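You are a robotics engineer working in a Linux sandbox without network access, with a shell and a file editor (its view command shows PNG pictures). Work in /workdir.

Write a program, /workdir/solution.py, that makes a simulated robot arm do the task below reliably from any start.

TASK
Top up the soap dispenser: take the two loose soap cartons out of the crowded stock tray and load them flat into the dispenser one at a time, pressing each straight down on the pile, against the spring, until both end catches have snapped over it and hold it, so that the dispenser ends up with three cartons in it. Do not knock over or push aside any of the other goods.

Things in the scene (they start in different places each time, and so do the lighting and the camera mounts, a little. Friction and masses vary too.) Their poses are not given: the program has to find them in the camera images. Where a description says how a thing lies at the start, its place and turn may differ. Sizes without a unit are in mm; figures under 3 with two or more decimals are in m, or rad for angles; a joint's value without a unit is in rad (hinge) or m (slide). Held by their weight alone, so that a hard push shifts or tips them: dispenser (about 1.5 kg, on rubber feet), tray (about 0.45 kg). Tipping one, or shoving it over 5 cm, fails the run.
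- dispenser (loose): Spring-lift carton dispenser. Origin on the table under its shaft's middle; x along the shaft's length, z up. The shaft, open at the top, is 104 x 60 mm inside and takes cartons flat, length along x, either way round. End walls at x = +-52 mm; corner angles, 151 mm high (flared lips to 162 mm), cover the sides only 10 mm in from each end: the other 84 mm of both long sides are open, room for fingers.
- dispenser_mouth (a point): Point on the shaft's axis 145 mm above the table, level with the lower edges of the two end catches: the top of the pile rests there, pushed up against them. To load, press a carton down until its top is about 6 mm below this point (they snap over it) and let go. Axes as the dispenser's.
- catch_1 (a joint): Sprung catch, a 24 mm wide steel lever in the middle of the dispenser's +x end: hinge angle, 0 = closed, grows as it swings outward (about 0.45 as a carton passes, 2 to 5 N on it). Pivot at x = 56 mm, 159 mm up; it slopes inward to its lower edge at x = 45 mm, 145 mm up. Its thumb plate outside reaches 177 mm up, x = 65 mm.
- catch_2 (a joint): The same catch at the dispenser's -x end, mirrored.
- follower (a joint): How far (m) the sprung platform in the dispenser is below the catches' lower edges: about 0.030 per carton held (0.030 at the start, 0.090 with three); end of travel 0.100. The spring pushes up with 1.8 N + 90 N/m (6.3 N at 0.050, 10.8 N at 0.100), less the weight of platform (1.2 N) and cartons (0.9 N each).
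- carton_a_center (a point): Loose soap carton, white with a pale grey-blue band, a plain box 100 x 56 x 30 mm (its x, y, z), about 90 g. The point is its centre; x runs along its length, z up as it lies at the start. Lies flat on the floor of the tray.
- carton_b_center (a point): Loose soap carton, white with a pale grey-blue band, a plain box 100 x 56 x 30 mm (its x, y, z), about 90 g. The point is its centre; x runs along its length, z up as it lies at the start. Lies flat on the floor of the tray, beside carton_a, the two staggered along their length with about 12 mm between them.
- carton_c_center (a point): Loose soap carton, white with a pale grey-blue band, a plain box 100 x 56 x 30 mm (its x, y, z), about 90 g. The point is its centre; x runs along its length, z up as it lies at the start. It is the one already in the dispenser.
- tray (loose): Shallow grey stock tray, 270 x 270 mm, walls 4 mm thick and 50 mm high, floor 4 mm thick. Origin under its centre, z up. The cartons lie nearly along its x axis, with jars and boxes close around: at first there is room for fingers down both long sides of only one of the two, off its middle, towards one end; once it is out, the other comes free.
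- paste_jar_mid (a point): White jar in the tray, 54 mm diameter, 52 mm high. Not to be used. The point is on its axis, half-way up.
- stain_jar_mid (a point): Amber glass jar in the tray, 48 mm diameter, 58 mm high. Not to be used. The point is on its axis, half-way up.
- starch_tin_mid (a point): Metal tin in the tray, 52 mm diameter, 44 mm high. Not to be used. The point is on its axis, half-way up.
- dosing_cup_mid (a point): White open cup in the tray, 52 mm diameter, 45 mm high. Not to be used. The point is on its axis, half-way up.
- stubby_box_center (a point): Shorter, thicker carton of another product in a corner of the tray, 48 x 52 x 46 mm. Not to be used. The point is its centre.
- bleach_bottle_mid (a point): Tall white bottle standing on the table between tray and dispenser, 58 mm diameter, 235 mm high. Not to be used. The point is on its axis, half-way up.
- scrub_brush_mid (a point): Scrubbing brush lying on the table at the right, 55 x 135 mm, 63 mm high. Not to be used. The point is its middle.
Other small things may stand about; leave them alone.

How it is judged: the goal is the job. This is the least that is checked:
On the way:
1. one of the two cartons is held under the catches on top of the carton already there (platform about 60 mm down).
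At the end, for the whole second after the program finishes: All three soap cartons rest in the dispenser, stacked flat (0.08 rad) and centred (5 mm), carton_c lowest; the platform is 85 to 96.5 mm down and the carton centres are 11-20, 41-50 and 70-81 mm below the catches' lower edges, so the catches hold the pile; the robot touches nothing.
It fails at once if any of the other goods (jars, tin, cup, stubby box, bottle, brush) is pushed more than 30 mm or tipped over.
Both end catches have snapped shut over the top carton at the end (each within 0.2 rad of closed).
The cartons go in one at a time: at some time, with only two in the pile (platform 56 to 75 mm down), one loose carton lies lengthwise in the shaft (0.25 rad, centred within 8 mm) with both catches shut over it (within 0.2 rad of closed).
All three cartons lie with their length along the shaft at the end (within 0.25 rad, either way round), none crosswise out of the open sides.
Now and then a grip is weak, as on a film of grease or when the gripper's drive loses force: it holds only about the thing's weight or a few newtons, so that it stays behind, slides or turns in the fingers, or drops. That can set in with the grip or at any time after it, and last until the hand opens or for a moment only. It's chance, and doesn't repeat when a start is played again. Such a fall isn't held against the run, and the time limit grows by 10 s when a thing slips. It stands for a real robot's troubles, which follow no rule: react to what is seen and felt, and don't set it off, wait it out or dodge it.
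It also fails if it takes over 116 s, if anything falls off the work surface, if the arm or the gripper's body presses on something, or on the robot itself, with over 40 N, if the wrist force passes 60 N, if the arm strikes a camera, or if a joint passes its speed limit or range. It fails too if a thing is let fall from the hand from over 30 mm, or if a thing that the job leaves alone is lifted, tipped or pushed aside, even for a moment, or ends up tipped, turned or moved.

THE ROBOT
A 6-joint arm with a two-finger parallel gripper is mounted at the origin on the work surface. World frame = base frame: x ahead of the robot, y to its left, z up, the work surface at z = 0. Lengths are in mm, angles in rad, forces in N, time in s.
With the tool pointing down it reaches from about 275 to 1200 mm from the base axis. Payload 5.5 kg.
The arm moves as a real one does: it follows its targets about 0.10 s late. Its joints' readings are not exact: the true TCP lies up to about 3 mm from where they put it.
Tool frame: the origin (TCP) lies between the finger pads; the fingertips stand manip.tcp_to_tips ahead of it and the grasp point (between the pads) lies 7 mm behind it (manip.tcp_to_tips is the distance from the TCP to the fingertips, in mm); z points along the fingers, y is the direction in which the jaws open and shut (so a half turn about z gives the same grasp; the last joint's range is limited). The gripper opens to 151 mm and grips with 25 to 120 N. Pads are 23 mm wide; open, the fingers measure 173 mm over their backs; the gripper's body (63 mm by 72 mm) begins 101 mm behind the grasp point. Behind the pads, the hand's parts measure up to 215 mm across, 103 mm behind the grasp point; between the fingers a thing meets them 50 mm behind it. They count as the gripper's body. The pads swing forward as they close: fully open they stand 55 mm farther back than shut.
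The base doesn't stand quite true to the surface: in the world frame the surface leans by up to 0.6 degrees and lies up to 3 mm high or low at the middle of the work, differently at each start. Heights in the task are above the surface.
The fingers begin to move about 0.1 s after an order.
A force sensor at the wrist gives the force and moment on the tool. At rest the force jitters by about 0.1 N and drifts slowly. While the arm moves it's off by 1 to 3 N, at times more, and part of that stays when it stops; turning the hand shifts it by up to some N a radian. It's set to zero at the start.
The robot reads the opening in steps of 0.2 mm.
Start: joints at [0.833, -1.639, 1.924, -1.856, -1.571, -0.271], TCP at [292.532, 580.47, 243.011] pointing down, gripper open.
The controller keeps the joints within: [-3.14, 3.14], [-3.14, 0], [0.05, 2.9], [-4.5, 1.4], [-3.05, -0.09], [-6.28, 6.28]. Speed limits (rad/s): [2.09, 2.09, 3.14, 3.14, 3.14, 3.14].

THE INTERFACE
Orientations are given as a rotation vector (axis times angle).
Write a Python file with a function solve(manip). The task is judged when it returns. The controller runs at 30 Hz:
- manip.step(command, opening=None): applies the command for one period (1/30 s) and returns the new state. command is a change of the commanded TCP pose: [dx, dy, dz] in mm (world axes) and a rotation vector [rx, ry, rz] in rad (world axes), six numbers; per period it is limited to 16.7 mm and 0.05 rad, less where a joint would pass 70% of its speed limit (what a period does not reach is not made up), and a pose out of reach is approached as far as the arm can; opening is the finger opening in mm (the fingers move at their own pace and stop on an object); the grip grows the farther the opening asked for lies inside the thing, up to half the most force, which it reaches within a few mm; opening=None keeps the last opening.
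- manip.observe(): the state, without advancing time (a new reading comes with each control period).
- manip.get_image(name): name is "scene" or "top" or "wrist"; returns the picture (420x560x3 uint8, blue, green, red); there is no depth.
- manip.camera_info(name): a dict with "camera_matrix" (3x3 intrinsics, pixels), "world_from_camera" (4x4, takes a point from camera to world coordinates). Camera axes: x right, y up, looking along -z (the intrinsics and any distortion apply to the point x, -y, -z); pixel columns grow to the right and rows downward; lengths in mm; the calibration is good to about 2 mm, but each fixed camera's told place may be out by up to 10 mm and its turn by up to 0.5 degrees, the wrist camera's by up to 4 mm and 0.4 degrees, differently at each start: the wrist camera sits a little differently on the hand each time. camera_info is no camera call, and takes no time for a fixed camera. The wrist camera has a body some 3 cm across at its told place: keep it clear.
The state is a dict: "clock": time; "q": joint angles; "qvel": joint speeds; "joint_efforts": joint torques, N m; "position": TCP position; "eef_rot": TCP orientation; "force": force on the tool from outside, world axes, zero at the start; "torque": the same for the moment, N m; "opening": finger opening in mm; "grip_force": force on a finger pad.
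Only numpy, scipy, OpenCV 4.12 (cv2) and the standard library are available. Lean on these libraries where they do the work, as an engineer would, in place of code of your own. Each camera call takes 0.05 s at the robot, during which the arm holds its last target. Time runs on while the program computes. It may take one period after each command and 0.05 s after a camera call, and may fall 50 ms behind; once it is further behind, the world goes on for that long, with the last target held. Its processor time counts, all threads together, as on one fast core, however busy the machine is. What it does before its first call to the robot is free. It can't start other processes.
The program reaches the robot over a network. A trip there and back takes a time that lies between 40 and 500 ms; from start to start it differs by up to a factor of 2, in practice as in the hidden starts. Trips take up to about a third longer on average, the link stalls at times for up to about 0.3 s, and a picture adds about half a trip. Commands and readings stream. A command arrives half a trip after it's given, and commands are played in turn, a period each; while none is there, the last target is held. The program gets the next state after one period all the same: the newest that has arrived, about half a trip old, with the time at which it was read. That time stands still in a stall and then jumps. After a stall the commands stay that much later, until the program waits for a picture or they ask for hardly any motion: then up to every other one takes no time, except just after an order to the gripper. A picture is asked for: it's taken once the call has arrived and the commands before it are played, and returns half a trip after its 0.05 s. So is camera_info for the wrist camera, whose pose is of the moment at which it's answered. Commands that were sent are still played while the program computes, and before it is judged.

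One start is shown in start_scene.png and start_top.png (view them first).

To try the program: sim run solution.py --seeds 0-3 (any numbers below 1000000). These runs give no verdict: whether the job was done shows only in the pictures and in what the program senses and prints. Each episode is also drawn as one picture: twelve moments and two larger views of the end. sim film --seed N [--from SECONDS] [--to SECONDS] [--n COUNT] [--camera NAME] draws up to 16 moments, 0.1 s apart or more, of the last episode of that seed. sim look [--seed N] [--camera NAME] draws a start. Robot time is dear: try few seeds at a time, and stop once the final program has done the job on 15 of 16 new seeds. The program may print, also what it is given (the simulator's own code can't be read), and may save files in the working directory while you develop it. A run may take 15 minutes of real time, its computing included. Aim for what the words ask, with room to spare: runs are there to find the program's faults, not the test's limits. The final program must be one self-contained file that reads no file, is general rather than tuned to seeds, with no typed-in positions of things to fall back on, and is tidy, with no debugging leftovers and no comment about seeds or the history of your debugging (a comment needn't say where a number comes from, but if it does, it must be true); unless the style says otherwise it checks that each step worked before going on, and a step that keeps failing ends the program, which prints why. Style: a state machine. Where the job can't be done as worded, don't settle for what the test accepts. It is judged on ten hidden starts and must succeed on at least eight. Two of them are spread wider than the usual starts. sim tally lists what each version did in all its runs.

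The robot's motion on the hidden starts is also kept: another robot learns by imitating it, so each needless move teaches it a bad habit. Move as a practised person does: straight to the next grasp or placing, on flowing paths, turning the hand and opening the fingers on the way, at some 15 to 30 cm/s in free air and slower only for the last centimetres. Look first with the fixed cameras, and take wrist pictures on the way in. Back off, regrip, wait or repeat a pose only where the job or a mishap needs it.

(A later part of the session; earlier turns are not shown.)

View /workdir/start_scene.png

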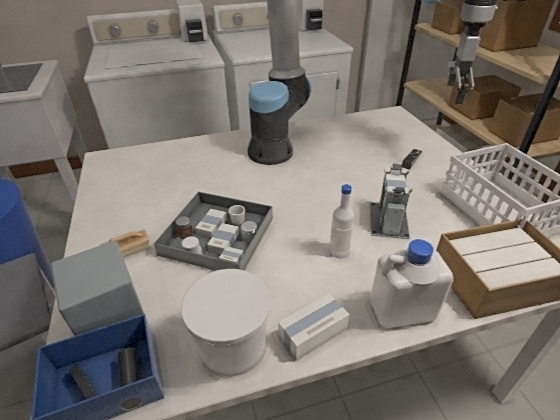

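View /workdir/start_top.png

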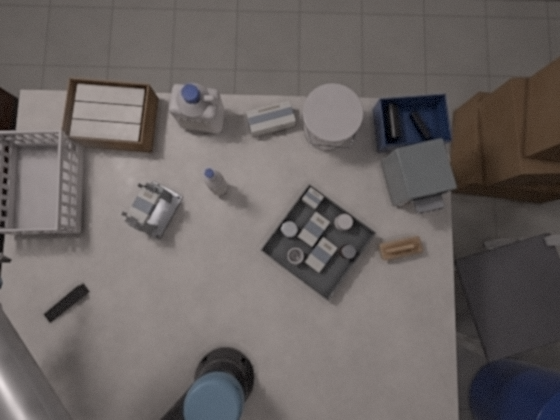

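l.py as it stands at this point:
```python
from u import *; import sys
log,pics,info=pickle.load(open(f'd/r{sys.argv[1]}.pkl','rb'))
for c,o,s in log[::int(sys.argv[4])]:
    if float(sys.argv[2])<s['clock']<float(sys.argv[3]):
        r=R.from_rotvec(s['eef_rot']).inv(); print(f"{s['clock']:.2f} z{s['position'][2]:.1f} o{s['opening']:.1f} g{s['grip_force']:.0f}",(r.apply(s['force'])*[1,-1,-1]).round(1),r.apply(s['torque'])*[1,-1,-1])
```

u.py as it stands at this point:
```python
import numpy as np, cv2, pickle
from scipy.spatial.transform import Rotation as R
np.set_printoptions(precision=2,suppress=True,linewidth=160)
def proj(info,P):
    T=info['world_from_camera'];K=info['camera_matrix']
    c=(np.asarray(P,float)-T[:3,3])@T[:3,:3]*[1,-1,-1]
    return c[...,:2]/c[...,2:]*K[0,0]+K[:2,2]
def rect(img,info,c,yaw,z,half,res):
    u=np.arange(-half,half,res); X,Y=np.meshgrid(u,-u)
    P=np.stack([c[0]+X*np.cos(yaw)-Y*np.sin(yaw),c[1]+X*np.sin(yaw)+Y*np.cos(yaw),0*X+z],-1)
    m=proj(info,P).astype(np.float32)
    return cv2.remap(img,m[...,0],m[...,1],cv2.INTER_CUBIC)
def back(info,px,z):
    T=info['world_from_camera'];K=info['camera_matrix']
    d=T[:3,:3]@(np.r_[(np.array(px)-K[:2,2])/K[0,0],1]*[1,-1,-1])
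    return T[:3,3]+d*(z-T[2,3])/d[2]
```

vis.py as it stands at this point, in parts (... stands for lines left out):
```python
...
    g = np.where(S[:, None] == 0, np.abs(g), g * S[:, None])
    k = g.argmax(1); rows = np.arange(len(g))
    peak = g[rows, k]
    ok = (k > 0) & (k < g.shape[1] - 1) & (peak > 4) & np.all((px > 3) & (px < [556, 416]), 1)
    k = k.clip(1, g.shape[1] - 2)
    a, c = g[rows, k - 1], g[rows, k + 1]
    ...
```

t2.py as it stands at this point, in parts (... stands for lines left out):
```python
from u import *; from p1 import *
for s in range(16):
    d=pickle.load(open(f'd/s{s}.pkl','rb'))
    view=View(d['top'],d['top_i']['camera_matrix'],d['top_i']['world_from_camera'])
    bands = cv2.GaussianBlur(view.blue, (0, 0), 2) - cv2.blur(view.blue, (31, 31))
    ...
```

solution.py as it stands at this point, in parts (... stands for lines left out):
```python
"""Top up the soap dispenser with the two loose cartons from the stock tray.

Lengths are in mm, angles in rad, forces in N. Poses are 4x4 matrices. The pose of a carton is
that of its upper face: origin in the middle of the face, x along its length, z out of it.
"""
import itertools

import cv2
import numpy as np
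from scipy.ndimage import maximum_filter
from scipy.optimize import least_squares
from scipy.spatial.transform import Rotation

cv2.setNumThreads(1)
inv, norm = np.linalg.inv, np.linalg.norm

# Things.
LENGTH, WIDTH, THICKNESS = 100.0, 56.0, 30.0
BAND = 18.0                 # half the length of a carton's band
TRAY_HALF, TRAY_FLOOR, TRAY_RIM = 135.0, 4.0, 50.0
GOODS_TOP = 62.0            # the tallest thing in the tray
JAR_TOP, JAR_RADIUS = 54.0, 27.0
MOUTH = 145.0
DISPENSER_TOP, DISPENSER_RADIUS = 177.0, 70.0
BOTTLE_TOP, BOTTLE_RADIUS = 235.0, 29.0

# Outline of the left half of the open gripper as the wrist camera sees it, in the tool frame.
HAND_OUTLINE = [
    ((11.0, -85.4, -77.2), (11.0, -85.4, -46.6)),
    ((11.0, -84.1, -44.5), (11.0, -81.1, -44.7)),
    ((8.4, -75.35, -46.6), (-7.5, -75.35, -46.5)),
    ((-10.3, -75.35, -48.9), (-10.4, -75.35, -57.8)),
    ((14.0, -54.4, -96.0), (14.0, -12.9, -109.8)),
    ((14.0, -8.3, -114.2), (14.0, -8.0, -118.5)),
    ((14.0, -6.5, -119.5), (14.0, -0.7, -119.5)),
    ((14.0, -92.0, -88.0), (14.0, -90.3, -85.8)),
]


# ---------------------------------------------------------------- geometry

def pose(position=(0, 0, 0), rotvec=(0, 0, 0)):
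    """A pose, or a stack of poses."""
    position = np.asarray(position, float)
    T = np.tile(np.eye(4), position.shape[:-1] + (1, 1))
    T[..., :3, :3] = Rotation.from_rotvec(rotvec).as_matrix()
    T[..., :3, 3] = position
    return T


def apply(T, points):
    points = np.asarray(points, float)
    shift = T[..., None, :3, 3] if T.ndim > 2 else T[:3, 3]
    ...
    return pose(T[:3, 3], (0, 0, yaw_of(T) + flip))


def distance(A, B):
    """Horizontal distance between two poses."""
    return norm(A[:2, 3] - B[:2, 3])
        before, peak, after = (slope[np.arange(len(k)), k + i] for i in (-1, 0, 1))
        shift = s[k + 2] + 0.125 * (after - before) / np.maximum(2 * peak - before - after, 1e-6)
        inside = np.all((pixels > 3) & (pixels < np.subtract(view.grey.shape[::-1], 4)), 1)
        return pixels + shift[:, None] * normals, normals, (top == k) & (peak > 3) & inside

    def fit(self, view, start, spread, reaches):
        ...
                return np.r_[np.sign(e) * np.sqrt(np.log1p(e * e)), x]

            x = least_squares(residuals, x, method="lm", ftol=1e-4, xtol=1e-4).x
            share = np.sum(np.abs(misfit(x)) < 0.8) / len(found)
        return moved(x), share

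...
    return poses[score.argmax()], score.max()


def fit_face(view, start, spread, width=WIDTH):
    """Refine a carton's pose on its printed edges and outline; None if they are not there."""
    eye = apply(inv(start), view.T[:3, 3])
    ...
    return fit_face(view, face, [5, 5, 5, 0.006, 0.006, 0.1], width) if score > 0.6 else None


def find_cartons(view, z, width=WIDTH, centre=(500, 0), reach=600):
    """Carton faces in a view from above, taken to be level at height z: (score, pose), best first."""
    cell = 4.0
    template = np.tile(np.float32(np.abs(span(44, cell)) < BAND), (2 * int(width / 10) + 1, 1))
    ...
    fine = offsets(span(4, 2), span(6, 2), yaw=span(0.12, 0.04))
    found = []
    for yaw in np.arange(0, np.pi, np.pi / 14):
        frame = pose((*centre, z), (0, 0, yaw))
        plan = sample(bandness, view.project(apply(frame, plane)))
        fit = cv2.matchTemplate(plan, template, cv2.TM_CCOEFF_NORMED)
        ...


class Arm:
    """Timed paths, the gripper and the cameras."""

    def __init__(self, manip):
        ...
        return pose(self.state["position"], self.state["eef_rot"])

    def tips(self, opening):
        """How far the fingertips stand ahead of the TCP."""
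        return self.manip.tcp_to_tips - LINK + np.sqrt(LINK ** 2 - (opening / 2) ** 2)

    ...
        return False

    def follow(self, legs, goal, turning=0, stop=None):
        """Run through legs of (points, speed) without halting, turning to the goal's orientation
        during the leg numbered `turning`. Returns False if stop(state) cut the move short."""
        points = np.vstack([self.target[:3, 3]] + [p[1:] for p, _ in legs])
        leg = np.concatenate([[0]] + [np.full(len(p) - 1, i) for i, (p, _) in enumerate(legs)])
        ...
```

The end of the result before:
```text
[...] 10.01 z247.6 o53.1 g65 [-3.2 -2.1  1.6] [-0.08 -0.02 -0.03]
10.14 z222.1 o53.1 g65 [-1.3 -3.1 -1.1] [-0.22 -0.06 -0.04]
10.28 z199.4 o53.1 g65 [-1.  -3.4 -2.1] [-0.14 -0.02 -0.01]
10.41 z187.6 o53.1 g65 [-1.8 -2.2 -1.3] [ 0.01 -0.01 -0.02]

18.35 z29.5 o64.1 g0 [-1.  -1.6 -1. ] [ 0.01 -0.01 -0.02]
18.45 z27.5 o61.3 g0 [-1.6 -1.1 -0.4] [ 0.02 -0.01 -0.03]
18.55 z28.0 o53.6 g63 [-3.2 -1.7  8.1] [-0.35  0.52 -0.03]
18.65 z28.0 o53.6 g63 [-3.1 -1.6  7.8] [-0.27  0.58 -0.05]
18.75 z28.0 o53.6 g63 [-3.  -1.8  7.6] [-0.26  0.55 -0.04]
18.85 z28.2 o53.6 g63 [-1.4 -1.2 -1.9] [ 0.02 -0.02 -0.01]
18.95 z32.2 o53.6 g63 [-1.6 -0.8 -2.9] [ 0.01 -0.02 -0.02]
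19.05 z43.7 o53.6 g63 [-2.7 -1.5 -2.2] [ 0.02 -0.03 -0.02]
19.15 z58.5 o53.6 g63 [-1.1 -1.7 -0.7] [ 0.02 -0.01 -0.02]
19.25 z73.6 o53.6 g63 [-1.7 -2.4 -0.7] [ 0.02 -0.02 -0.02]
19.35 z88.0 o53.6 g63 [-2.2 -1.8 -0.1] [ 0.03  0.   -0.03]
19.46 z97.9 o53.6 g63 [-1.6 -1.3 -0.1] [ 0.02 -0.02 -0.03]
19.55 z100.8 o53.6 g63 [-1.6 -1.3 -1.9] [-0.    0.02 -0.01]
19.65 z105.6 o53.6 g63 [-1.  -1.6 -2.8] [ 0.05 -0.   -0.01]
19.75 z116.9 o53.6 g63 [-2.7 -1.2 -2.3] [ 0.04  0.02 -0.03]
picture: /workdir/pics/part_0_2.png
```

```bash
cd /workdir; sim film --seed 2 --from 8.7 --to 10.9 --n 12 --camera wrist; python3 l.py 1589419 8.7 9.6 1
```

View /workdir/pics/part_0_2.png

```text
picture: /workdir/pics/part_1_2.png
8.73 z316.2 o53.4 g63 [ 1.7 -2.3 -2.6] [-0.15 -0.21 -0.03]
8.77 z312.3 o53.4 g63 [-0.3 -2.7 -1.6] [-0.17 -0.22 -0.02]
8.80 z308.4 o53.4 g63 [-0.2 -3.  -0.1] [-0.18 -0.24 -0.02]
8.83 z304.6 o53.4 g63 [-0.7 -4.1 -0.9] [-0.19 -0.25 -0.04]
9.28 z289.9 o55.7 g10 [-1.5 -1.8 -0.6] [ 0.03 -0.04 -0.  ]
9.31 z289.9 o53.8 g45 [-2.7 -1.7 -1. ] [ 0.02  0.28 -0.04]
9.34 z289.9 o53.1 g65 [-1.7 -1.8 -0.7] [ 0.01 -0.   -0.02]
9.38 z289.9 o53.1 g65 [-1.7 -1.9 -0.8] [ 0.02 -0.01 -0.02]
9.41 z289.9 o53.1 g65 [-1.8 -1.8 -0.7] [ 0.01 -0.01 -0.03]
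9.45 z289.9 o53.1 g65 [-1.8 -1.8 -0.9] [ 0.01  0.01 -0.01]
9.47 z289.9 o53.1 g65 [-1.7 -1.8 -0.7] [ 0.02 -0.   -0.03]
9.51 z289.9 o53.1 g65 [-1.7 -1.8 -0.6] [ 0.03  0.01 -0.04]
9.54 z289.8 o53.1 g65 [-1.6 -1.7 -0.6] [ 0.06 -0.   -0.01]
9.57 z289.5 o53.1 g65 [-1.4 -1.5 -0.2] [ 0.12  0.01 -0.01]
```

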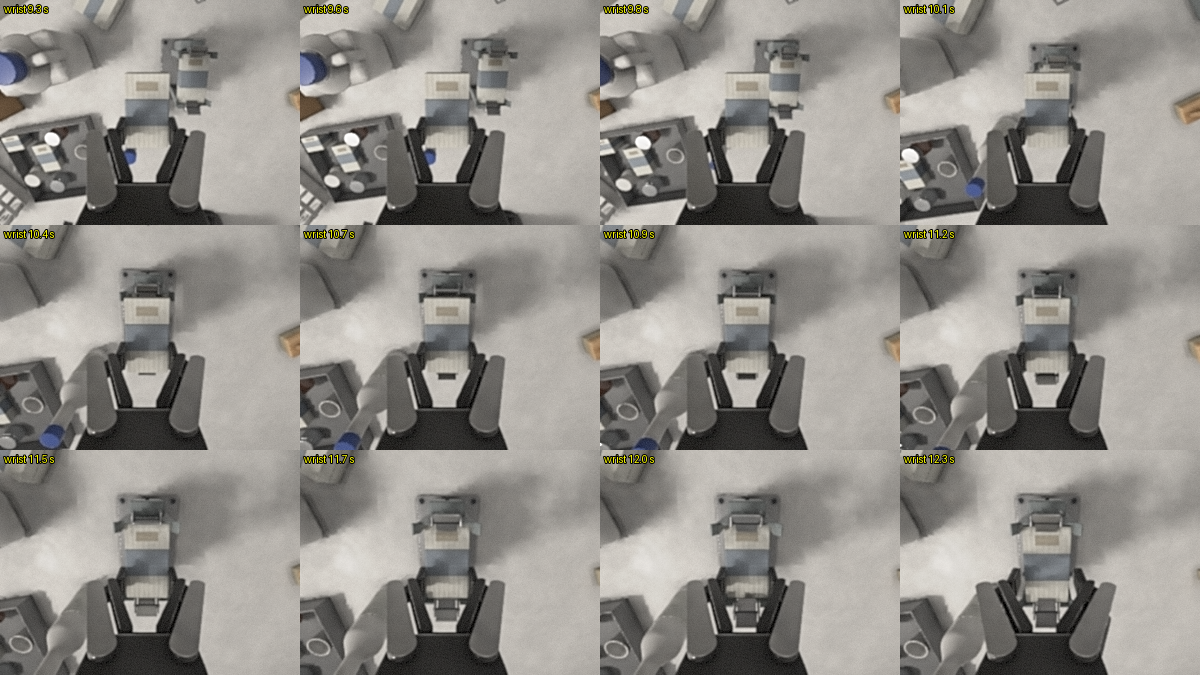

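```bash
cd /workdir; python3 - <<'E'
s=open('p1.py').read()
def rep(a,b,new):
    global s
    s=s[:s.index(a)]+new+s[s.index(b):]
rep('"""Top up','# Outline of','''"""Top up the soap dispenser with the two loose cartons from the stock tray.

The usual course of the state machine is, for each carton after one survey,
    approach -> grasp -> carry -> align -> press -> inspect.
Mishaps lead to search (a carton was lost), set_down (it is held in a way that cannot be loaded)
and push_home (it lies in the shaft, but not under the catches).

Lengths are in mm, angles in rad, forces in N. Poses are 4x4 matrices. The pose of a carton is
that of its upper broad face: origin in the middle of the face, x along its length, z out of it.
"""
import itertools
from collections import Counter, namedtuple

import cv2
import numpy as np
from scipy.ndimage import maximum_filter
from scipy.optimize import least_squares
from scipy.spatial.transform import Rotation

cv2.setNumThreads(1)
inv, norm = np.linalg.inv, np.linalg.norm

# Things.
LENGTH, WIDTH, THICKNESS = 100.0, 56.0, 30.0
HALF = np.array([LENGTH, WIDTH, THICKNESS]) / 2
CORNERS = np.array(list(itertools.product((-1, 1), (-1, 1), (-2, 0)))) * HALF
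BAND = 18.0                     # half the length of a carton's band
TRAY_HALF, TRAY_FLOOR, TRAY_RIM = 135.0, 4.0, 50.0
JAR_TOP, JAR_RADIUS = 54.0, 27.0    # the lids' mean height, the widest jar's radius
GOODS_TOP = 62.0
BOTTLE_TOP, BOTTLE_RADIUS = 235.0, 29.0
MOUTH, LIPS_TOP, DISPENSER_TOP = 145.0, 162.0, 177.0
CATCH_EDGE = 44.0               # a shut catch's inner edge, from the shaft's axis
CATCH_TOUCH = 8.0               # a carton's underside meets the catches this far above the mouth
PRESS_DEPTH = 6.0

# Robot.
PERIOD = 1 / 30
FAST, NEAR, PRESSING = 280.0, 100.0, 45.0
ACCELERATION, TURN_RATE = 800.0, 1.1
PAD_HALF, FINGER, LINK = 11.5, 10.5, 80.0   # half a pad's width, a finger's thickness, its swing
FINGER_PLAY, SQUEEZE = 8.0, 10.0            # opening above and below the gripped width
FIRM_GRIP = 25.0
PRESS_LIMIT = 25.0

''')
s=s.replace('''def apply(T, points):''','''DOWN = pose(rotvec=(np.pi, 0, 0))       # the tool, pointing down, in a frame whose z is up
CENTRE = pose((0, 0, -THICKNESS / 2))   # a carton's centre, and one of its narrow faces
NARROW_FACE = CENTRE @ pose(rotvec=(np.pi / 2, 0, 0)) @ pose((0, 0, WIDTH / 2))


def apply(T, points):''')
s=s.replace('''def distance(A, B):''','''def raised(T, height):
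    return pose((0, 0, height)) @ T


def turn_between(A, B):
    return Rotation.from_matrix(B[:3, :3] @ A[:3, :3].T).as_rotvec()


def line(A, B):
    return np.linspace(A[:3, 3], B[:3, 3], max(3, int(norm(B[:3, 3] - A[:3, 3]))))


def distance(A, B):''')
s=s.replace("(peak > 3)","(peak > 4)").replace("np.abs(misfit(x)) < 0.8","np.abs(misfit(x)) < 0.6")
rep('def fit_face','def find_cartons','''def fit_face(view, start, spread, width=WIDTH, reaches=(4, 2.5, 1.5)):
    """Refine the pose of a banded face on the carton's print and outline: (pose, share found)."""
    eye = apply(inv(start), view.T[:3, 3])
    segments = rectangle(-BAND, BAND, width / 2, -1)[1::2]
    beyond = (-eye[1] - width / 2, eye[0] - LENGTH / 2, eye[1] - width / 2, -eye[0] - LENGTH / 2)
    # Where only a sliver of a side shows, its lower edge would be mistaken for the face's.
    outline = rectangle(-LENGTH / 2, LENGTH / 2, width / 2, 0)
    segments += [side for side, b in zip(outline, beyond) if not 3 < b < 0.15 * norm(eye)]
    ends = [[(x, y, 0) for y in (-8, 0, 8)] for x in (-34, 34)]
    blue = sample(view.blue, view.project(apply(start, ends))).mean(1)
    if width == WIDTH and abs(blue[0] - blue[1]) > 0.025:
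        label = 34 if blue[1] < blue[0] else -34
        segments += rectangle(label - 6, label + 6, 14, -1)
    return Edges(segments, 3.0).fit(view, start, spread, reaches)


def refine_carton(view, guess, reach):
    """The pose of a level carton within reach of a guess, from a wrist view; None if not seen."""
    near, fine = span(reach, 4), span(3, 1.5)
    face, _ = match_face(view, guess @ offsets(near, near, yaw=span(0.21, 0.07)))
    face, score = match_face(view, face @ offsets(fine, fine, yaw=span(0.06, 0.02)))
    face, _ = fit_face(view, face, [5, 5, 5, 0.006, 0.006, 0.1], reaches=(6, 3))
    face, share = fit_face(view, face, [5, 5, 5, 0.01, 0.03, 0.1], reaches=(2.5, 1.5))
    return level(face) if score > 0.6 and share > 0.55 and tilt_of(face) < 0.05 else None


def refine_fallen_carton(view, guess, heights):
    """The pose of a carton that shows where the guess does, but may lean or lie on its side."""
    pixel = view.project(guess[:3, 3])
    near = offsets(span(8, 4), span(16, 4), yaw=span(0.24, 0.08))
    starts = []
    for width, z, tilt in itertools.product((WIDTH, THICKNESS), heights,
                                            offsets(roll=span(0.6, 0.3), pitch=span(0.6, 0.3))):
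        start = pose(view.unproject(pixel, z), (0, 0, yaw_of(guess))) @ tilt
        edges = Edges(rectangle(-BAND, BAND, width / 2, -1), 4.0)
        face, score = match_face(view, start @ near, width)
        starts.append((score, width, face, edges))
    fits = []
    for width in (WIDTH, THICKNESS):
        for _, _, face, edges in sorted((s for s in starts if s[1] == width), key=lambda s: -s[0])[:14]:
            spread = [15, 15, 20, 0.2, 0.2, 0.2]
            face, _ = fit_face(view, face, spread, width, (8, 5))
            face, share = fit_face(view, face, spread, width, (3, 1.5))
            score = match_face(view, face[None], width)[1]
            if score > 0.7 and share > 0.5:
                fits.append((share + score, face if width == WIDTH else face @ inv(NARROW_FACE)))
    return [face for _, face in sorted(fits, key=lambda f: -f[0])]


def find_held_carton(view, tool, expected, pad):
    """The pose in the tool frame of a carton that may have slid or turned between the pads."""
    about_pad = pose((0, 0, pad))
    slides = offsets(x=span(12, 3), z=np.arange(-6, 31, 6), pitch=np.arange(-0.8, 1.85, 0.1))
    slid, _ = match_face(view, tool @ about_pad @ slides @ inv(about_pad) @ expected)
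    best, best_share = None, 0.5
    for start in [tool @ expected, *(slid @ offsets(pitch=(0, -0.15, 0.15, -0.3, 0.3)))]:
        face, _ = fit_face(view, start, [8, 1, 8, 0.01, 0.2, 0.01], reaches=(7, 4))
        face, share = fit_face(view, face, [8, 1, 8, 0.01, 0.2, 0.01], reaches=(2.5, 1.5))
        if share > best_share and match_face(view, face[None])[1] > 0.55:
            best, best_share = inv(tool) @ face, share
        if best_share > 0.8:
            break
    return best


def find_catches(view, top):
    """Where the two catches' edges cross the top carton, along its length; None if not seen."""
    places = []
    for edge in rectangle(-CATCH_EDGE, CATCH_EDGE, 12, 1)[1::2]:
        pixels, _, found = Edges([edge], 2.0).locate(view, top, 4)
        x = np.array([apply(inv(top), view.unproject(p, top[2, 3]))[0] for p in pixels])
        if np.mean(found & (np.abs(x - np.median(x)) < 0.7)) < 0.6:
            return None
        places.append(np.median(x))
    return places


''')
s=s.replace("        edges = Edges(rectangle(-BAND, BAND, width / 2, -1), 4.0)\n","").replace("face, edges))","face))").replace("_, _, face, edges in","_, _, face in")
s=s.replace("def find_cartons(view, z, width=WIDTH, centre=(500, 0), reach=600):","def find_cartons(view, centre, reach, width=WIDTH):").replace('''"""Carton faces in a view from above, taken to be level at height z: (score, pose), best first."""''','''"""Likely banded faces in the level plane around a point: (score, pose), best first."""''').replace("pose((*centre, z), (0, 0, yaw))","pose(centre, (0, 0, yaw))")
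s=s.rstrip()+'''


def bare_table(view):
    """For each pixel of the top view, how many pixels of plain table top lie around it."""
    smooth = cv2.GaussianBlur(view.dark, (0, 0), 1)
    plain = cv2.morphologyEx(smooth, cv2.MORPH_GRADIENT, np.ones((3, 3))) < 0.07
    bright = view.grey > 0.7 * np.percentile(view.grey, 80)
    return cv2.distanceTransform(np.uint8(plain & bright), cv2.DIST_L2, 3)
'''
open('p1.py','w').write(s)
E
cat > p2.py <<'E'


# ---------------------------------------------------------------- the arm

class Arm:
    """Timed paths, the gripper and the cameras."""

    def __init__(self, manip):
        self.manip = manip
        self.state = manip.observe()
        self.target = self.measured()
        self.opening = self.state["opening"]
        self.K = self.mount = None

    def measured(self):
        return pose(self.state["position"], self.state["eef_rot"])

    def tips(self, opening):
        """How far the fingertips stand ahead of the TCP."""
        return self.manip.tcp_to_tips - LINK + np.sqrt(LINK ** 2 - (opening / 2) ** 2)

    def shape(self, opening):
        """Points on the fingers, their links, the body and the camera, in the tool frame."""
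        pad, tips = opening / 2, self.tips(opening)
        sections = [(PAD_HALF, pad + y, tips - z) for y in (0, FINGER / 2, FINGER) for z in (0, 25)]
        sections += [(14, pad + 17, tips - 44), (21, pad + 33, tips - 60), (21, pad / 2 + 40, -90),
                     (32, 42, -110), (32, 0, -110), (36, 42, -170), (45, 45, -250)]
        points = [(i * x, j * y, z) for x, y, z in sections for i in (-1, 0, 1) for j in (-1, 1)]
        return np.vstack([points, self.mount[:3, 3] + 20 * np.vstack([np.eye(3), -np.eye(3)])])

    def step(self, target=None):
        target = self.target if target is None else target
        command = np.r_[target[:3, 3] - self.target[:3, 3], turn_between(self.target, target)]
        self.state = self.manip.step(command, self.opening)
        self.target = target

    def hold(self, seconds, until=None):
        """Stay put for a time, or until(state). Returns whether that came true."""
        for _ in range(round(seconds / PERIOD)):
            self.step()
            if until and until(self.state):
                return True
        return False

    def settle(self):
        """Let the readings catch up with the commands."""
        self.hold(1.2, lambda state: norm(state["position"] - self.target[:3, 3]) < 0.3)

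    def follow(self, legs, goal, turning=0, stop=None):
        """Run through legs of (points, speed) without halting, turning to the goal's orientation
        during the leg numbered `turning`. Returns False if stop(state) cut the move short."""
        points = np.vstack([self.target[:3, 3]] + [p[1:] for p, _ in legs])
        leg = np.concatenate([[0]] + [np.full(len(p) - 1, i) for i, (p, _) in enumerate(legs)])
        speed = np.array([v for _, v in legs], float)[leg]
        steps = np.diff(points, axis=0)
        ds = np.maximum(norm(steps, axis=1), 1e-3)
        start, turn = Rotation.from_matrix(self.target[:3, :3]), turn_between(self.target, goal)
        u = np.r_[0, np.cumsum(ds * (leg[1:] == turning))]
        turned = 0.5 - 0.5 * np.cos(np.pi * u / u[-1])
        bend = norm(np.diff(steps / ds[:, None], axis=0), axis=1) / ds[1:]
        speed[1:] = np.minimum(speed[1:], TURN_RATE * ds / (np.diff(turned) * norm(turn) + 1e-9))
        speed[1:-1] = np.minimum(speed[1:-1], np.sqrt(ACCELERATION / bend.clip(1e-6, 0.2)))
        speed[[0, -1]] = 0
        for i in range(len(ds)):
            speed[i + 1] = min(speed[i + 1], np.sqrt(speed[i] ** 2 + 2 * ACCELERATION * ds[i]))
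        for i in reversed(range(len(ds))):
            speed[i] = min(speed[i], np.sqrt(speed[i + 1] ** 2 + 2 * ACCELERATION * ds[i]))
        times = np.r_[0, np.cumsum(2 * ds / (speed[1:] + speed[:-1]))]
        t, pace, stopping = 0.0, 1.0, False
        while t < times[-1] and pace > 0:
            t += pace * PERIOD
            rotation = Rotation.from_rotvec(turn * np.interp(t, times, turned)) * start
            self.step(pose([np.interp(t, times, p) for p in points.T], rotation.as_rotvec()))
            stopping = stopping or bool(stop and stop(self.state))
            if stopping:
                pace -= 2 * ACCELERATION * PERIOD / max(np.interp(t, times, speed), 1)
        return not stopping

    def move(self, goal, speed, stop=None):
        return self.follow([(line(self.target, goal), speed)], goal, stop=stop)

    def release(self, opening):
        self.opening = opening
        self.hold(0.2)

    def view(self, name):
        info = self.manip.camera_info(name)
        image = self.manip.get_image(name)
        return View(image, np.array(info["camera_matrix"]), np.array(info["world_from_camera"]))

    def calibrate(self):
        """Find how the wrist camera sits on the hand. The gripper must be fully open."""
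        view = self.view("wrist")
        view.T = inv(self.measured()) @ view.T
        self.K, self.mount = view.K, calibrate_mount(view)
        return self.mount is not None

    def wrist_view(self):
        self.hold(4 * PERIOD)   # the arm trails its target
        image = self.manip.get_image("wrist")
        self.state = self.manip.observe()
        return View(image, self.K, self.target @ self.mount)


# ---------------------------------------------------------------- the scene, and plans within it

Grasp = namedtuple("Grasp", "merit room tool width loadable")


class Scene:
    """What stands where."""

    def __init__(self, top, loose, mouth):
        self.top, self.loose, self.mouth = top, loose, mouth
        self.tray = find_tray(top, *loose)
        self.jars = find_jars(top, self.tray, loose, 0.3)
        self.stubby_box = find_stubby_box(top, self.tray)
        middle = (self.tray[:2, 3] + mouth[:2, 3]) / 2
        self.bottles = [p for p in find_bottles(top) if norm(p - middle) < 400]
        self.ground = 0.0

    def correct(self, error):
        """Shift all that the top camera placed by the error the wrist camera found in it."""
        self.tray, self.mouth, self.top.T, *self.loose = (
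            pose(error) @ T for T in (self.tray, self.mouth, self.top.T, *self.loose))
        for place in (*self.jars, *self.bottles, self.stubby_box):
            place += error[:2]
        self.ground += error[2]

    def update_jars(self, view):
        seen = find_jars(view, self.tray, self.loose, 0.65)
        self.jars = seen + [p for p in self.jars if all(norm(p - q) > 35 for q in seen)]

    def clearance(self, points, without=None):
        """How far each point is from the nearest thing, one carton left aside."""
        prisms = [(self.mouth, (52, 28), 0, MOUTH), (self.mouth, (78, 52), 0, 12),
                  (pose((*self.stubby_box, 0), (0, 0, yaw_of(self.tray))), (27, 29), 0, TRAY_RIM)]
        for end in (-1, 1):
            prisms += [(self.mouth @ pose((52 * end, 0, 0)), (10, 38), 0, LIPS_TOP),
                       (self.mouth @ pose((62 * end, 0, 0)), (7, 18), 0, DISPENSER_TOP)]
        prisms += [(pose((*p, 0)), (0, 0), JAR_RADIUS, GOODS_TOP) for p in self.jars]
        prisms += [(pose((*p, 0)), (0, 0), BOTTLE_RADIUS + 8, BOTTLE_TOP + 5) for p in self.bottles]
        prisms += [(c, HALF[:2], 0, c[2, 3] - self.ground) for c in self.loose if c is not without]
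        flat = points.reshape(-1, 3)
        height = flat[:, 2] - self.ground
        wall = np.abs(box_distance(apply(inv(self.tray), flat), TRAY_HALF - 2)) - 4
        room = np.minimum(np.maximum(wall, height - TRAY_RIM), height - 1)
        for frame, half, radius, top in prisms:
            aside = box_distance(apply(inv(frame), flat), half) - radius
            room = np.minimum(room, np.maximum(aside, height - top))
        return room.reshape(points.shape[:-1])

    def best_grasp(self, arm, carton):
        """The grasp from above with most room for the hand; if possible one that can be loaded,
        near the carton's middle and deep."""
        grasps = []
        for turn in Rotation.create_group("O"):
            box = carton @ CENTRE @ pose(rotvec=turn.as_rotvec())
            if box[2, 2] < 0.68 or box[:2, 0] @ box[:2, 3] < -0.05 * norm(box[:2, 3]):
                continue
            half = np.abs(turn.inv().apply(HALF)).round()
            width, loadable = 2 * half[1], np.array_equal(half, HALF)
            places = offsets(x=span(min(26, half[0] - 12), 1),
                             z=half[2] + arm.tips(width) - np.array([14, 17, 20, 23]))
            tools = box @ places @ DOWN
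            room = self.clearance(apply(tools, arm.shape(width + FINGER_PLAY)), carton).min(1)
            merit = (np.minimum(room, 4) + 0.1 * np.minimum(room, 8) + 4 * (loadable & (room > 0))
                     - 0.04 * np.abs(places[:, 0, 3] + 2) - 0.15 * (places[:, 2, 3] - places[0, 2, 3]))
            k = merit.argmax()
            grasps.append(Grasp(merit[k], room[k], tools[k], width, loadable))
        return max(grasps, key=lambda g: g.merit, default=None)

    def arch(self, start, goal, shape, rise, descent, laden):
        """The shortest smooth curve between two poses that keeps the shape clear of everything.
        It leaves upward by at least `rise` and arrives from at least `descent` above."""
        t = np.linspace(0, 1, 161)[:, None]
        a, b, up = start[:3, 3], goal[:3, 3], np.array([0, 0, 1])
        outward = np.r_[(a + b)[:2] / norm((a + b)[:2]), 0]
        extra = (0, 50, 110, 180, 260, 350)
        bows = (0, 40, -40, -80, -120, -160) if laden and distance(start, goal) > 150 else (0,)
        curves = []
        for first, last, bow in itertools.product(extra, extra, bows):
            curve = ((1 - t) ** 3 * a + 3 * t * (1 - t) ** 2 * (a + (rise + first) * up)
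                     + t ** 3 * b + 3 * t ** 2 * (1 - t) * (b + (descent + last) * up)
                     + 16 * (t * (1 - t)) ** 2 * bow * outward)
            if bow >= 0 or norm(curve[:, :2], axis=1).min() > 320:
                curves.append(curve)
        curves.sort(key=lambda c: norm(np.diff(c, axis=0), axis=1).sum())
        ends = [self.clearance(apply(T, shape)).min() - 2 for T in (start, goal)]
        turn, spare = turn_between(start, goal), []
        for curve in curves:
            places = curve[::5]
            s = np.r_[0, np.cumsum(norm(np.diff(places, axis=0), axis=1))] + 1e-6
            tools = pose(places, np.outer(0.5 - 0.5 * np.cos(np.pi * s / s[-1]), turn))
            tools[:, :3, :3] = tools[:, :3, :3] @ start[:3, :3]
            wanted = np.minimum(25, np.minimum(ends[0] + 0.15 * s, ends[1] + 0.15 * (s[-1] - s)))
            spare.append((self.clearance(apply(tools, shape)).min(1) - wanted).min())
            if spare[-1] >= 0:
                break
        return curves[np.argmax(spare)]

    def free_place(self, arm, held):
        """A tool pose nearby that stands the held carton on bare table, as flat as the hand can
        lay it by leaning sideways; None if there is no such place."""
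        bare = bare_table(self.top)
        wrist = offsets(span(70, 70), span(70, 70), (-320, -400))[:, :3, 3]
        shape = np.vstack([arm.shape(arm.state["opening"] + 20), wrist])
        normal = (DOWN @ held)[:3, 2]
        flatten = Rotation.align_vectors([0, 0, 1], normal * np.copysign(1, normal[2]))[0].as_rotvec()
        if normal[0] > 0.9:     # hanging on end: lean so that the camera goes up
            flatten = np.array([0, -np.pi / 2, 0])
        lean = pose(rotvec=flatten * min(1, 0.95 / (norm(flatten) + 1e-9))) @ DOWN
        ring = apply(offsets(yaw=np.arange(0, 6.2, 0.4)), [(0, 0, 45), (50, 0, 45), (90, 0, 45)])
        options = []
        for radius, bearing in itertools.product(np.arange(380, 640, 40), span(1.2, 0.08)):
            spot = np.array([radius * np.cos(bearing), radius * np.sin(bearing), self.ground])
            if (not self.top.shows(spot) or self.clearance(spot + ring).min() < 20
                    or sample(bare, self.top.project([[spot]])).item() < 22):
                continue
            for yaw in span(1.5, 0.5):
                tool = pose(spot, (0, 0, bearing + yaw)) @ lean
                corners = apply(tool @ held, CORNERS)
                tool[:3, 3] += spot - (*corners.mean(0)[:2], corners[:, 2].min())
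                points = apply(tool, shape)
                if (abs(tool[:2, 2] @ spot[:2]) < 0.3 * radius and points[:, 2].min() > self.ground + 2
                        and self.clearance(points[points[:, 2] > 45]).min() > 25):
                    options.append(tool)
        return min(options, default=None,
                   key=lambda T: distance(T, arm.target) + 100 * norm(turn_between(T, arm.target)))
E
cat > p3.py <<'E'


# ---------------------------------------------------------------- the job

class GiveUp(Exception):
    pass


class Job:
    """The state machine: each state is a method that returns the next one, or None when done."""

    def __init__(self, manip):
        self.arm = Arm(manip)
        self.scene = None
        self.setbacks = Counter()
        self.loaded = 0
        self.scene_corrected = self.mouth_measured = False
        self.carton = self.plan = None      # the carton in work, and the grasp for it
        self.held = None                    # its pose in the tool frame while it is in the hand
        self.lost_at = None

    def run(self):
        state = self.survey
        while state:
            print(f"{self.arm.state['clock']:5.1f} s  {state.__name__}")
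            state = state()

    # Helpers.

    def setback(self, why, state, tries=4):
        self.setbacks[why] += 1
        if self.setbacks[why] > tries:
            raise GiveUp(why)
        print(f"         {why}")
        return state

    def shape(self):
        hand = self.arm.shape(self.arm.opening if self.held is None else self.plan.width)
        if self.held is None:
            return hand
        underside = offsets(span(LENGTH / 2, 25), span(WIDTH / 2, WIDTH / 2), (-THICKNESS, 0))
        return np.vstack([hand, apply(self.held, underside[:, :3, 3])])

    def travel(self, goal, back_out=0, rise=0, descent=0, then=None, stop=None):
        """One flowing move: back out along the fingers, arch over to the goal, and go straight on
        to then = (pose, speed)."""
        start = self.arm.target @ pose((0, 0, -back_out))
        legs = [(line(self.arm.target, start), FAST)] if back_out else []
        turning = len(legs)
        legs.append((self.scene.arch(start, goal, self.shape(), rise, descent, self.held is not None), FAST))
        if then:
            legs.append((line(goal, then[0]), then[1]))
        return self.arm.follow(legs, goal, turning, stop)

    def force_guard(self, limit):
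        rest = self.arm.state["force"]
        return lambda state: norm(state["force"] - rest) > limit

    def hand_empty(self, state):
        return state["opening"] < self.plan.width - 0.6 * SQUEEZE

    def carton_lost(self):
        self.lost_at = (self.arm.measured() @ self.held)[:3, 3]
        self.held = None
        self.arm.opening = WIDTH + FINGER_PLAY
        if norm(self.lost_at[:2] - self.carton[:2, 3]) < 25:
            self.scene.loose.append(self.carton)
            return self.setback("the carton stayed behind", self.approach, 5)
        return self.setback("the carton dropped", self.search)

    def fallen_carton(self, view, guess):
        """The carton that shows about where the guess does, lying any way; None if there is none."""
        scene = self.scene
        over_shaft = view.unproject(view.project(guess[:3, 3]), scene.ground + DISPENSER_TOP)
        heights = [35, 60, 85] + [165, 190] * bool(norm(over_shaft[:2] - scene.mouth[:2, 3]) < 60)
        for carton in refine_fallen_carton(view, guess, scene.ground + np.array(heights)):
            if apply(carton, CORNERS)[:, 2].min() > scene.ground - 10:
                return carton
        return None

    def in_shaft(self, carton):
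        relative = inv(self.scene.mouth) @ carton @ CENTRE
        return norm(relative[:2, 3]) < 7 and abs(relative[1, 0]) < 0.12 and tilt_of(carton) < 0.35

    def measure_mouth(self, view, top):
        """Centre the mouth between the catches on the top carton. False if one of them is open."""
        catches = find_catches(view, top)
        if catches and np.ptp(catches) > 2 * CATCH_EDGE + 2.5:
            return False
        self.scene.mouth = top @ pose((np.mean(catches or 0), 0, 0))
        self.mouth_measured = True
        return True

    # The usual course.

    def survey(self):
        """Find the things with the top camera, and the wrist camera's place on the hand."""
        top = self.arm.view("top")
        if not self.arm.calibrate():
            return self.setback("the wrist camera does not show the gripper", self.survey)
        faces = [face for _, face in find_cartons(top, (500, 0, TRAY_RIM), 600)[:3]]
        if len(faces) < 3:
            return self.setback("the top camera does not show three cartons", self.survey)
        faces = min(itertools.permutations(faces), key=lambda f: distance(f[0], f[1]))
        fine = offsets(span(4, 1), span(4, 1), yaw=span(0.1, 0.02))
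        cartons = []
        for face, z in zip(faces, (TRAY_FLOOR + THICKNESS, TRAY_FLOOR + THICKNESS, MOUTH)):
            guess = pose(top.unproject(top.project(face[:3, 3]), z), (0, 0, yaw_of(face)))
            cartons.append(match_face(top, guess @ fine)[0])
        self.scene = Scene(top, cartons[:2], cartons[2])
        if distance(*cartons[:2]) > TRAY_HALF or not self.scene.bottles:
            return self.setback("the top camera does not show the tray and the bottle", self.survey)
        return self.approach

    def approach(self):
        """Go over the carton that is freest, and measure it and its neighbours."""
        arm, scene = self.arm, self.scene
        plans = [scene.best_grasp(arm, carton) for carton in scene.loose]
        if not any(plans):
            raise GiveUp("no carton lies so that it can be gripped from above")
        k = int(np.argmax([plan.merit if plan else -np.inf for plan in plans]))
        corners = apply(scene.loose[k], CORNERS)
        above = pose((*corners.mean(0)[:2], corners[:, 2].max()), (0, 0, yaw_of(plans[k].tool)))
        arm.opening = plans[k].width + FINGER_PLAY
        look = above @ pose((-50 if norm(above[:2, 3]) > 350 else 0, 0, 100)) @ DOWN
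        while scene.clearance(apply(look, self.shape())).min() < 15:
            look = raised(look, 15)
        self.travel(look, descent=min(120, 0.4 * distance(look, arm.target)))

        view = arm.wrist_view()
        carton = refine_carton(view, scene.loose[k], 28) if tilt_of(scene.loose[k]) < 0.1 else None
        if carton is None:
            carton = self.fallen_carton(view, scene.loose[k] @ CENTRE)
        if carton is None:
            self.lost_at = scene.loose.pop(k)[:3, 3]
            return self.setback("the carton is not where it was expected", self.search)
        if not self.scene_corrected:
            scene.correct(carton[:3, 3] - scene.loose[k][:3, 3])
            self.scene_corrected = True
        scene.loose[k] = carton
        for i, other in enumerate(scene.loose):
            if i != k and distance(other, carton) < 150:
                seen = refine_carton(view, other, 8)
                scene.loose[i] = other if seen is None else seen
        if distance(carton, scene.tray) < 1.5 * TRAY_HALF:
            scene.update_jars(view)
        self.carton, self.plan = carton, scene.best_grasp(arm, carton)
        if self.plan is None or self.plan.room < 0:
            return self.setback("there is no room for the fingers", self.approach, 2)
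        return self.grasp

    def grasp(self):
        arm, plan = self.arm, self.plan
        arm.opening = plan.width + FINGER_PLAY
        entry = plan.tool @ pose((0, 0, -55))
        if not self.travel(entry, descent=25, then=(plan.tool, NEAR), stop=self.force_guard(12)):
            arm.move(raised(arm.target, 50), NEAR)
            return self.setback("the fingers met something", self.approach, 2)
        arm.opening = plan.width - SQUEEZE
        firm = arm.hold(1.3, lambda state: state["grip_force"] > FIRM_GRIP)
        if not firm or abs(arm.state["opening"] - plan.width) > 5:
            arm.release(plan.width + FINGER_PLAY)
            arm.move(entry, FAST)
            return self.setback("the grip did not take", self.approach)
        self.held = inv(plan.tool) @ self.carton
        self.scene.loose = [c for c in self.scene.loose if c is not self.carton]
        return self.carry

    def carry(self):
        """Take the carton to above the dispenser; a little short of it if the camera has yet to
        see the pile past the carton."""
        scene = self.scene
        if not self.plan.loadable:
            return self.set_down
        goal = scene.mouth @ pose((-self.held[0, 3], 0, 100)) @ DOWN
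        if not self.mouth_measured:
            goals = goal @ offsets((-20, -55), (-85, 85), (10, -25, -60))
            room = scene.clearance(apply(goals, self.shape())).min(1)
            way = (norm(goals[:, :3, 3] - self.arm.target[:3, 3], axis=1)
                   + norm(goals[:, :3, 3] - goal[:3, 3], axis=1))
            goal = goals[np.argmin(way + 100 * np.maximum(0, 25 - room))]
        low = self.arm.target[2, 3] < MOUTH
        self.travel(goal, back_out=60 if low else 25, rise=80 * low, stop=self.hand_empty)
        return self.carton_lost() if self.hand_empty(self.arm.state) else self.align

    def align(self):
        """Measure how the carton sits in the hand and, the first time, where the shaft is."""
        arm = self.arm
        view = arm.wrist_view()
        if not self.mouth_measured:
            top = refine_carton(view, self.scene.mouth, 24)
            if top is None or not self.measure_mouth(view, top):
                arm.move(raised(arm.target, 20), NEAR)
                return self.setback("the pile in the dispenser does not show", self.align)
        if self.hand_empty(arm.state):
            return self.carton_lost()
        held = find_held_carton(view, arm.target, self.held, arm.tips(WIDTH) - 10)
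        if held is None:
            return self.setback("the carton in the hand does not show", self.align)
        self.held = held if held[0, 0] * self.held[0, 0] > 0 or abs(held[0, 0]) < 0.5 else self.held
        if tilt_of(self.held) > 0.4:
            return self.setback("the carton has turned in the fingers", self.set_down)
        return self.press

    def press(self):
        """Press the carton straight down past the catches and let go. If the grip is weak, or the
        hand would not fit between the shaft's corners, only seat it on the catches."""
        arm, mouth = self.arm, self.scene.mouth
        axis = self.held[:3, 0] * np.sign(self.held[0, 0])
        held = pose(self.held[:3, 3], (0, -np.arctan2(axis[2], axis[0]), 0)) @ DOWN
        flush = mouth @ inv(held)
        touch_z = flush[2, 3] + THICKNESS + CATCH_TOUCH
        firm = arm.state["grip_force"] > FIRM_GRIP and tilt_of(held) < 0.08 and abs(held[0, 3]) < 27
        end = raised(flush, -PRESS_DEPTH if firm else THICKNESS + 3)
        entry = raised(flush, THICKNESS + LIPS_TOP - MOUTH + 8)
        jammed = self.force_guard(PRESS_LIMIT)
        rest, touched_z, floor_z = arm.state["force"][2], None, -np.inf

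        def stop(state):
            nonlocal touched_z, floor_z
            z = state["position"][2]
            if touched_z is None and z < entry[2, 3] and state["force"][2] > rest + 3.5:
                # Meeting the catches early means that the carton sits lower in the hand.
                touched_z, floor_z = z, end[2, 3] + z - touch_z - 2
            return (arm.target[2, 3] < floor_z + 1 or jammed(state) or self.hand_empty(state)
                    or firm and state["grip_force"] < FIRM_GRIP)

        descent = np.clip(arm.target[2, 3] - entry[2, 3], 0, 35)
        self.travel(entry, descent=descent, then=(end, PRESSING), stop=stop)
        if arm.target[2, 3] > touch_z + 4:
            if self.hand_empty(arm.state):
                return self.carton_lost()
            if arm.target[2, 3] < entry[2, 3] + 10:
                arm.move(raised(arm.target, 25), NEAR)
            return self.setback("the carton slipped or caught on the way in", self.align)
        arm.hold(0.1)
        self.held = None
        arm.release(WIDTH + 2 * FINGER_PLAY)
        return self.inspect

    def inspect(self):
        """Lift the hand and see whether the pile's top is flat under both catches."""
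        arm, mouth = self.arm, self.scene.mouth
        along = np.clip(apply(inv(mouth), arm.target[:3, 3])[0], -30, 0)
        self.travel(mouth @ pose((along, 0, 105)) @ DOWN, back_out=40, rise=15)
        view = arm.wrist_view()
        top = refine_carton(view, mouth, 8)
        if top is not None and abs(top[2, 3] - mouth[2, 3]) < 4 and self.measure_mouth(view, top):
            self.loaded += 1
            return self.approach if self.loaded < 2 else None
        carton = self.fallen_carton(view, raised(mouth, 25)) if top is None else top
        if carton is None:
            return self.setback("the top of the pile does not show", self.inspect, 2)
        if self.in_shaft(carton):
            return self.setback("the catches do not hold the carton", self.push_home)
        self.scene.loose.append(carton)
        return self.setback("the carton lies askew on the dispenser", self.approach)

    # Mishaps.

    def push_home(self):
        """Push the middle of the carton in the shaft down with the fingertips."""
        self.arm.opening = 20
        self.arm.hold(0.2)
        end = self.scene.mouth @ pose((0, 0, self.arm.tips(20) - PRESS_DEPTH)) @ DOWN
        self.travel(raised(end, 55), descent=20, then=(end, PRESSING), stop=self.force_guard(PRESS_LIMIT))
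        self.arm.hold(0.1)
        return self.inspect

    def search(self):
        """Look from high up for a carton that was lost."""
        arm, scene = self.arm, self.scene
        outward = pose((*self.lost_at[:2], scene.ground), (0, 0, np.arctan2(*self.lost_at[1::-1])))
        for shift in ((-70, 0), (-150, 0), (-70, 130), (-70, -130), (30, 0)):
            look = outward @ pose((*shift, 285)) @ DOWN
            look[:2, 3] *= max(1, 310 / norm(look[:2, 3]))
            self.travel(look)
            view = arm.wrist_view()
            centre = (*apply(look, (70, 0, 0))[:2], scene.ground + 50)
            guesses = find_cartons(view, centre, 230) + find_cartons(view, centre, 230, THICKNESS)
            guesses = [guess for _, guess in sorted(guesses, key=lambda g: -g[0])]
            if distance(outward, scene.mouth) < 120:
                guesses.insert(0, raised(scene.mouth, 35))
            tried = list(scene.loose)
            for guess in guesses[:8]:
                if any(distance(guess, other) < 15 for other in tried):
                    continue
                tried.append(guess)
                carton = self.fallen_carton(view, guess)
                if carton is None or any(norm(carton[:3, 3] - known[:3, 3]) < 18
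                                         for known in (scene.mouth, *scene.loose)):
                    continue
                if self.mouth_measured and self.in_shaft(carton):
                    return self.push_home
                scene.loose.append(carton)
                return self.approach
        raise GiveUp("the lost carton is nowhere to be seen")

    def set_down(self):
        """Lay the carton flat on bare table, to grip it afresh."""
        arm, scene = self.arm, self.scene
        place = scene.free_place(arm, self.held)
        if place is None:
            raise GiveUp("there is no room on the table to lay the carton down")
        low = arm.target[2, 3] < MOUTH
        self.travel(raised(place, 35), back_out=60 * low, rise=60 * low, descent=80, stop=self.hand_empty)
        arm.settle()
        rest = arm.state["force"][2]
        arm.move(raised(place, 5), NEAR)
        arm.settle()
        while arm.state["force"][2] < rest + 3 and arm.target[2, 3] > place[2, 3] - 4:
            if self.hand_empty(arm.state):
                return self.carton_lost()
            arm.move(raised(arm.target, -1.5), NEAR)
            arm.settle()
        self.lost_at = (arm.target @ self.held)[:3, 3]
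        self.held = None
        arm.release(self.plan.width + 20)
        arm.move(arm.target @ pose((0, 0, -60)), FAST)
        return self.search


def solve(manip):
    try:
        Job(manip).run()
        print("Both cartons are loaded and held by the catches.")
    except GiveUp as reason:
        print(f"Stopped: {reason}.")
E
cat p1.py p2.py p3.py > solution.py
cat > t4.py <<'E'
from u import *; from solution import *; import time
class M:
    tcp_to_tips=11.
    def __init__(s,d): s.d=d; s.n=0
    def observe(s): return s.d['s']
    def get_image(s,n): return s.d[n]
    def camera_info(s,n): return s.d[n+'_i']
    def step(s,c,o): s.n+=1; assert norm(c[:3])<16 and norm(c[3:])<.05; return s.d['s']
for s in range(16):
    m=M(pickle.load(open(f'd/s{s}.pkl','rb'))); j=Job(m); t=time.process_time(); n=j.survey(); t1=time.process_time(); sc=j.scene
    G=[sc.best_grasp(j.arm,c) for c in sc.loose]; k=int(np.argmax([g.merit for g in G]))
    print(s,n.__name__,round(t1-t,2),[(round(float(g.merit),1),round(float(g.room),1),float(g.width),(inv(c)@g.tool)[[0,2],3]) for g,c in zip(G,sc.loose)],end=' ')
    for i in (0,1):
        j.carton=sc.loose[k if i==0 else 0]; j.plan=sc.best_grasp(j.arm,j.carton); j.arm.target=j.plan.tool; j.held=inv(j.plan.tool)@j.carton; sc.loose=[c for c in sc.loose if c is not j.carton]
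        j.mouth_measured=i; m.n=0; t=time.process_time(); j.carry(); print('|',j.held[[0,2],3],round(m.n/30,1),round(time.process_time()-t,2),apply(inv(sc.mouth),j.arm.target[:3,3]).round(),end='')
    j.arm.state=dict(j.arm.state,opening=54); t=time.process_time()
    print([sc.free_place(j.arm,pose(rotvec=(0,-a,0))@pose((21,0,-15))@DOWN) is not None for a in (.5,1.,1.57)],round(time.process_time()-t,2))
E
python3 t4.py
```

```text
0 approach 0.41 [(9.6, 7.7, 56.0, array([ 10.  , -17.06])), (9.8, 8.3, 56.0, array([-11.  , -17.06]))] | [ 11.   -17.06] 2.3 0.18 [-66.  85.  90.]| [  2.   -17.06] 2.9 0.16 [ -2.   0. 100.][True, True, True] 0.65
1 approach 0.4 [(7.5, 2.5, 56.0, array([-18.  , -17.06])), (9.1, 8.2, 56.0, array([ 24.  , -17.06]))] | [-24.   -17.06] 1.8 0.03 [-31. -85.  90.]| [  2.   -17.06] 2.6 0.22 [ -2.  -0. 100.][True, True, True] 0.6
2 approach 0.41 [(9.4, 8.1, 56.0, array([ 16.  , -17.06])), (9.3, 4.6, 56.0, array([-14.  , -17.06]))] | [-16.   -17.06] 2.4 0.06 [-39.  85. 160.]| [  2.   -17.06] 2.8 0.27 [ -2.   0. 100.][True, True, True] 0.66
3 approach 0.42 [(9.2, 8.0, 56.0, array([ 21.  , -17.06])), (7.4, 3.6, 56.0, array([-17.  ,  -8.06]))] | [-21.   -17.06] 2.2 0.02 [  1. -85.  90.]| [  2.   -17.06] 2.8 0.02 [ -2.   0. 100.][True, True, True] 0.5
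4 approach 0.38 [(9.3, 4.7, 56.0, array([-15.  , -17.06])), (9.3, 8.0, 56.0, array([ 18.  , -17.06]))] | [-18.   -17.06] 1.8 0.02 [-37.  85.  90.]| [  2.   -17.06] 2.0 0.02 [ -2.  -0. 100.][True, True, True] 0.62
5 approach 0.41 [(9.4, 7.9, 56.0, array([ 17.  , -17.06])), (9.3, 4.8, 56.0, array([-14.  , -17.06]))] | [-17.   -17.06] 2.1 0.03 [ -3. -85.  90.]| [  2.   -17.06] 2.6 0.03 [ -2.   0. 100.][True, True, True] 0.61
6 approach 0.36 [(8.6, 3.6, 56.0, array([-20.  , -17.06])), (9.1, 8.1, 56.0, array([ 24.  , -17.06]))] | [-24.   -17.06] 2.7 0.07 [ 4. 85. 90.]| [  2.   -17.06] 2.8 0.06 [ -2.  -0. 100.][True, True, True] 0.64
7 approach 0.38 [(8.6, 3.4, 56.0, array([-13.  , -17.06])), (9.3, 8.4, 56.0, array([ 19.  , -17.06]))] | [-19.   -17.06] 2.2 0.02 [ -1. -85.  90.]| [  2.   -17.06] 2.7 0.02 [ -2.   0. 100.][True, True, True] 0.47
8 approach 0.39 [(8.1, 2.9, 56.0, array([-13.  , -17.06])), (9.3, 8.1, 56.0, array([ 18.  , -17.06]))] | [-18.   -17.06] 2.4 0.15 [-2. 85. 90.]| [  2.   -17.06] 2.5 0.15 [ -2.   0. 100.][True, True, True] 0.48
9 approach 0.35 [(9.2, 8.1, 56.0, array([ 22.  , -17.06])), (7.5, 2.5, 56.0, array([-17.  , -17.06]))] | [-22.   -17.06] 2.6 0.35 [  2. -85.  90.]| [  2.   -17.06] 3.1 0.23 [ -2.   0. 100.][True, True, True] 0.53
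10 approach 0.37 [(9.4, 5.6, 56.0, array([-15.  , -17.06])), (9.3, 8.3, 56.0, array([ 18.  , -17.06]))] | [ 15.   -17.06] 2.3 0.28 [-35.  85.  90.]| [  2.   -17.06] 2.5 0.03 [ -2.  -0. 100.][True, True, True] 0.56
11 approach 0.36 [(9.4, 4.1, 56.0, array([-11.  , -17.06])), (9.4, 7.7, 56.0, array([ 15.  , -17.06]))] | [-15.   -17.06] 2.9 0.02 [-40.  85.  90.]| [  2.   -17.06] 3.0 0.02 [ -2.  -0. 100.][True, True, True] 0.46
12 approach 0.39 [(9.4, 4.1, 56.0, array([-12.  , -17.06])), (9.4, 7.8, 56.0, array([ 16.  , -17.06]))] | [-16.   -17.06] 1.7 0.02 [ -4. -85.  90.]| [  2.   -17.06] 2.2 0.02 [ -2.   0. 100.][True, True, True] 0.41
13 approach 0.4 [(9.4, 8.4, 56.0, array([ 17.  , -17.06])), (9.4, 4.4, 56.0, array([-12.  , -17.06]))] | [ 12.   -17.06] 3.1 0.12 [-32. -85.  90.]| [  2.   -17.06] 3.4 0.25 [ -2.   0. 100.][True, True, True] 0.65
14 approach 0.39 [(9.3, 4.8, 56.0, array([-15.  , -17.06])), (9.3, 8.4, 56.0, array([ 18.  , -17.06]))] | [-18.   -17.06] 2.1 0.05 [ -2. -85.  90.]| [  2.   -17.06] 2.6 0.03 [ -2.  -0. 100.][True, True, True] 0.55
15 approach 0.38 [(9.5, 5.9, 56.0, array([-14.  , -17.06])), (9.4, 8.3, 56.0, array([ 17.  , -17.06]))] | [ 14.   -17.06] 2.3 0.3 [-69.  85.  90.]| [  2.   -17.06] 2.5 0.03 [ -2.   0. 100.][True, True, True] 0.56
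```

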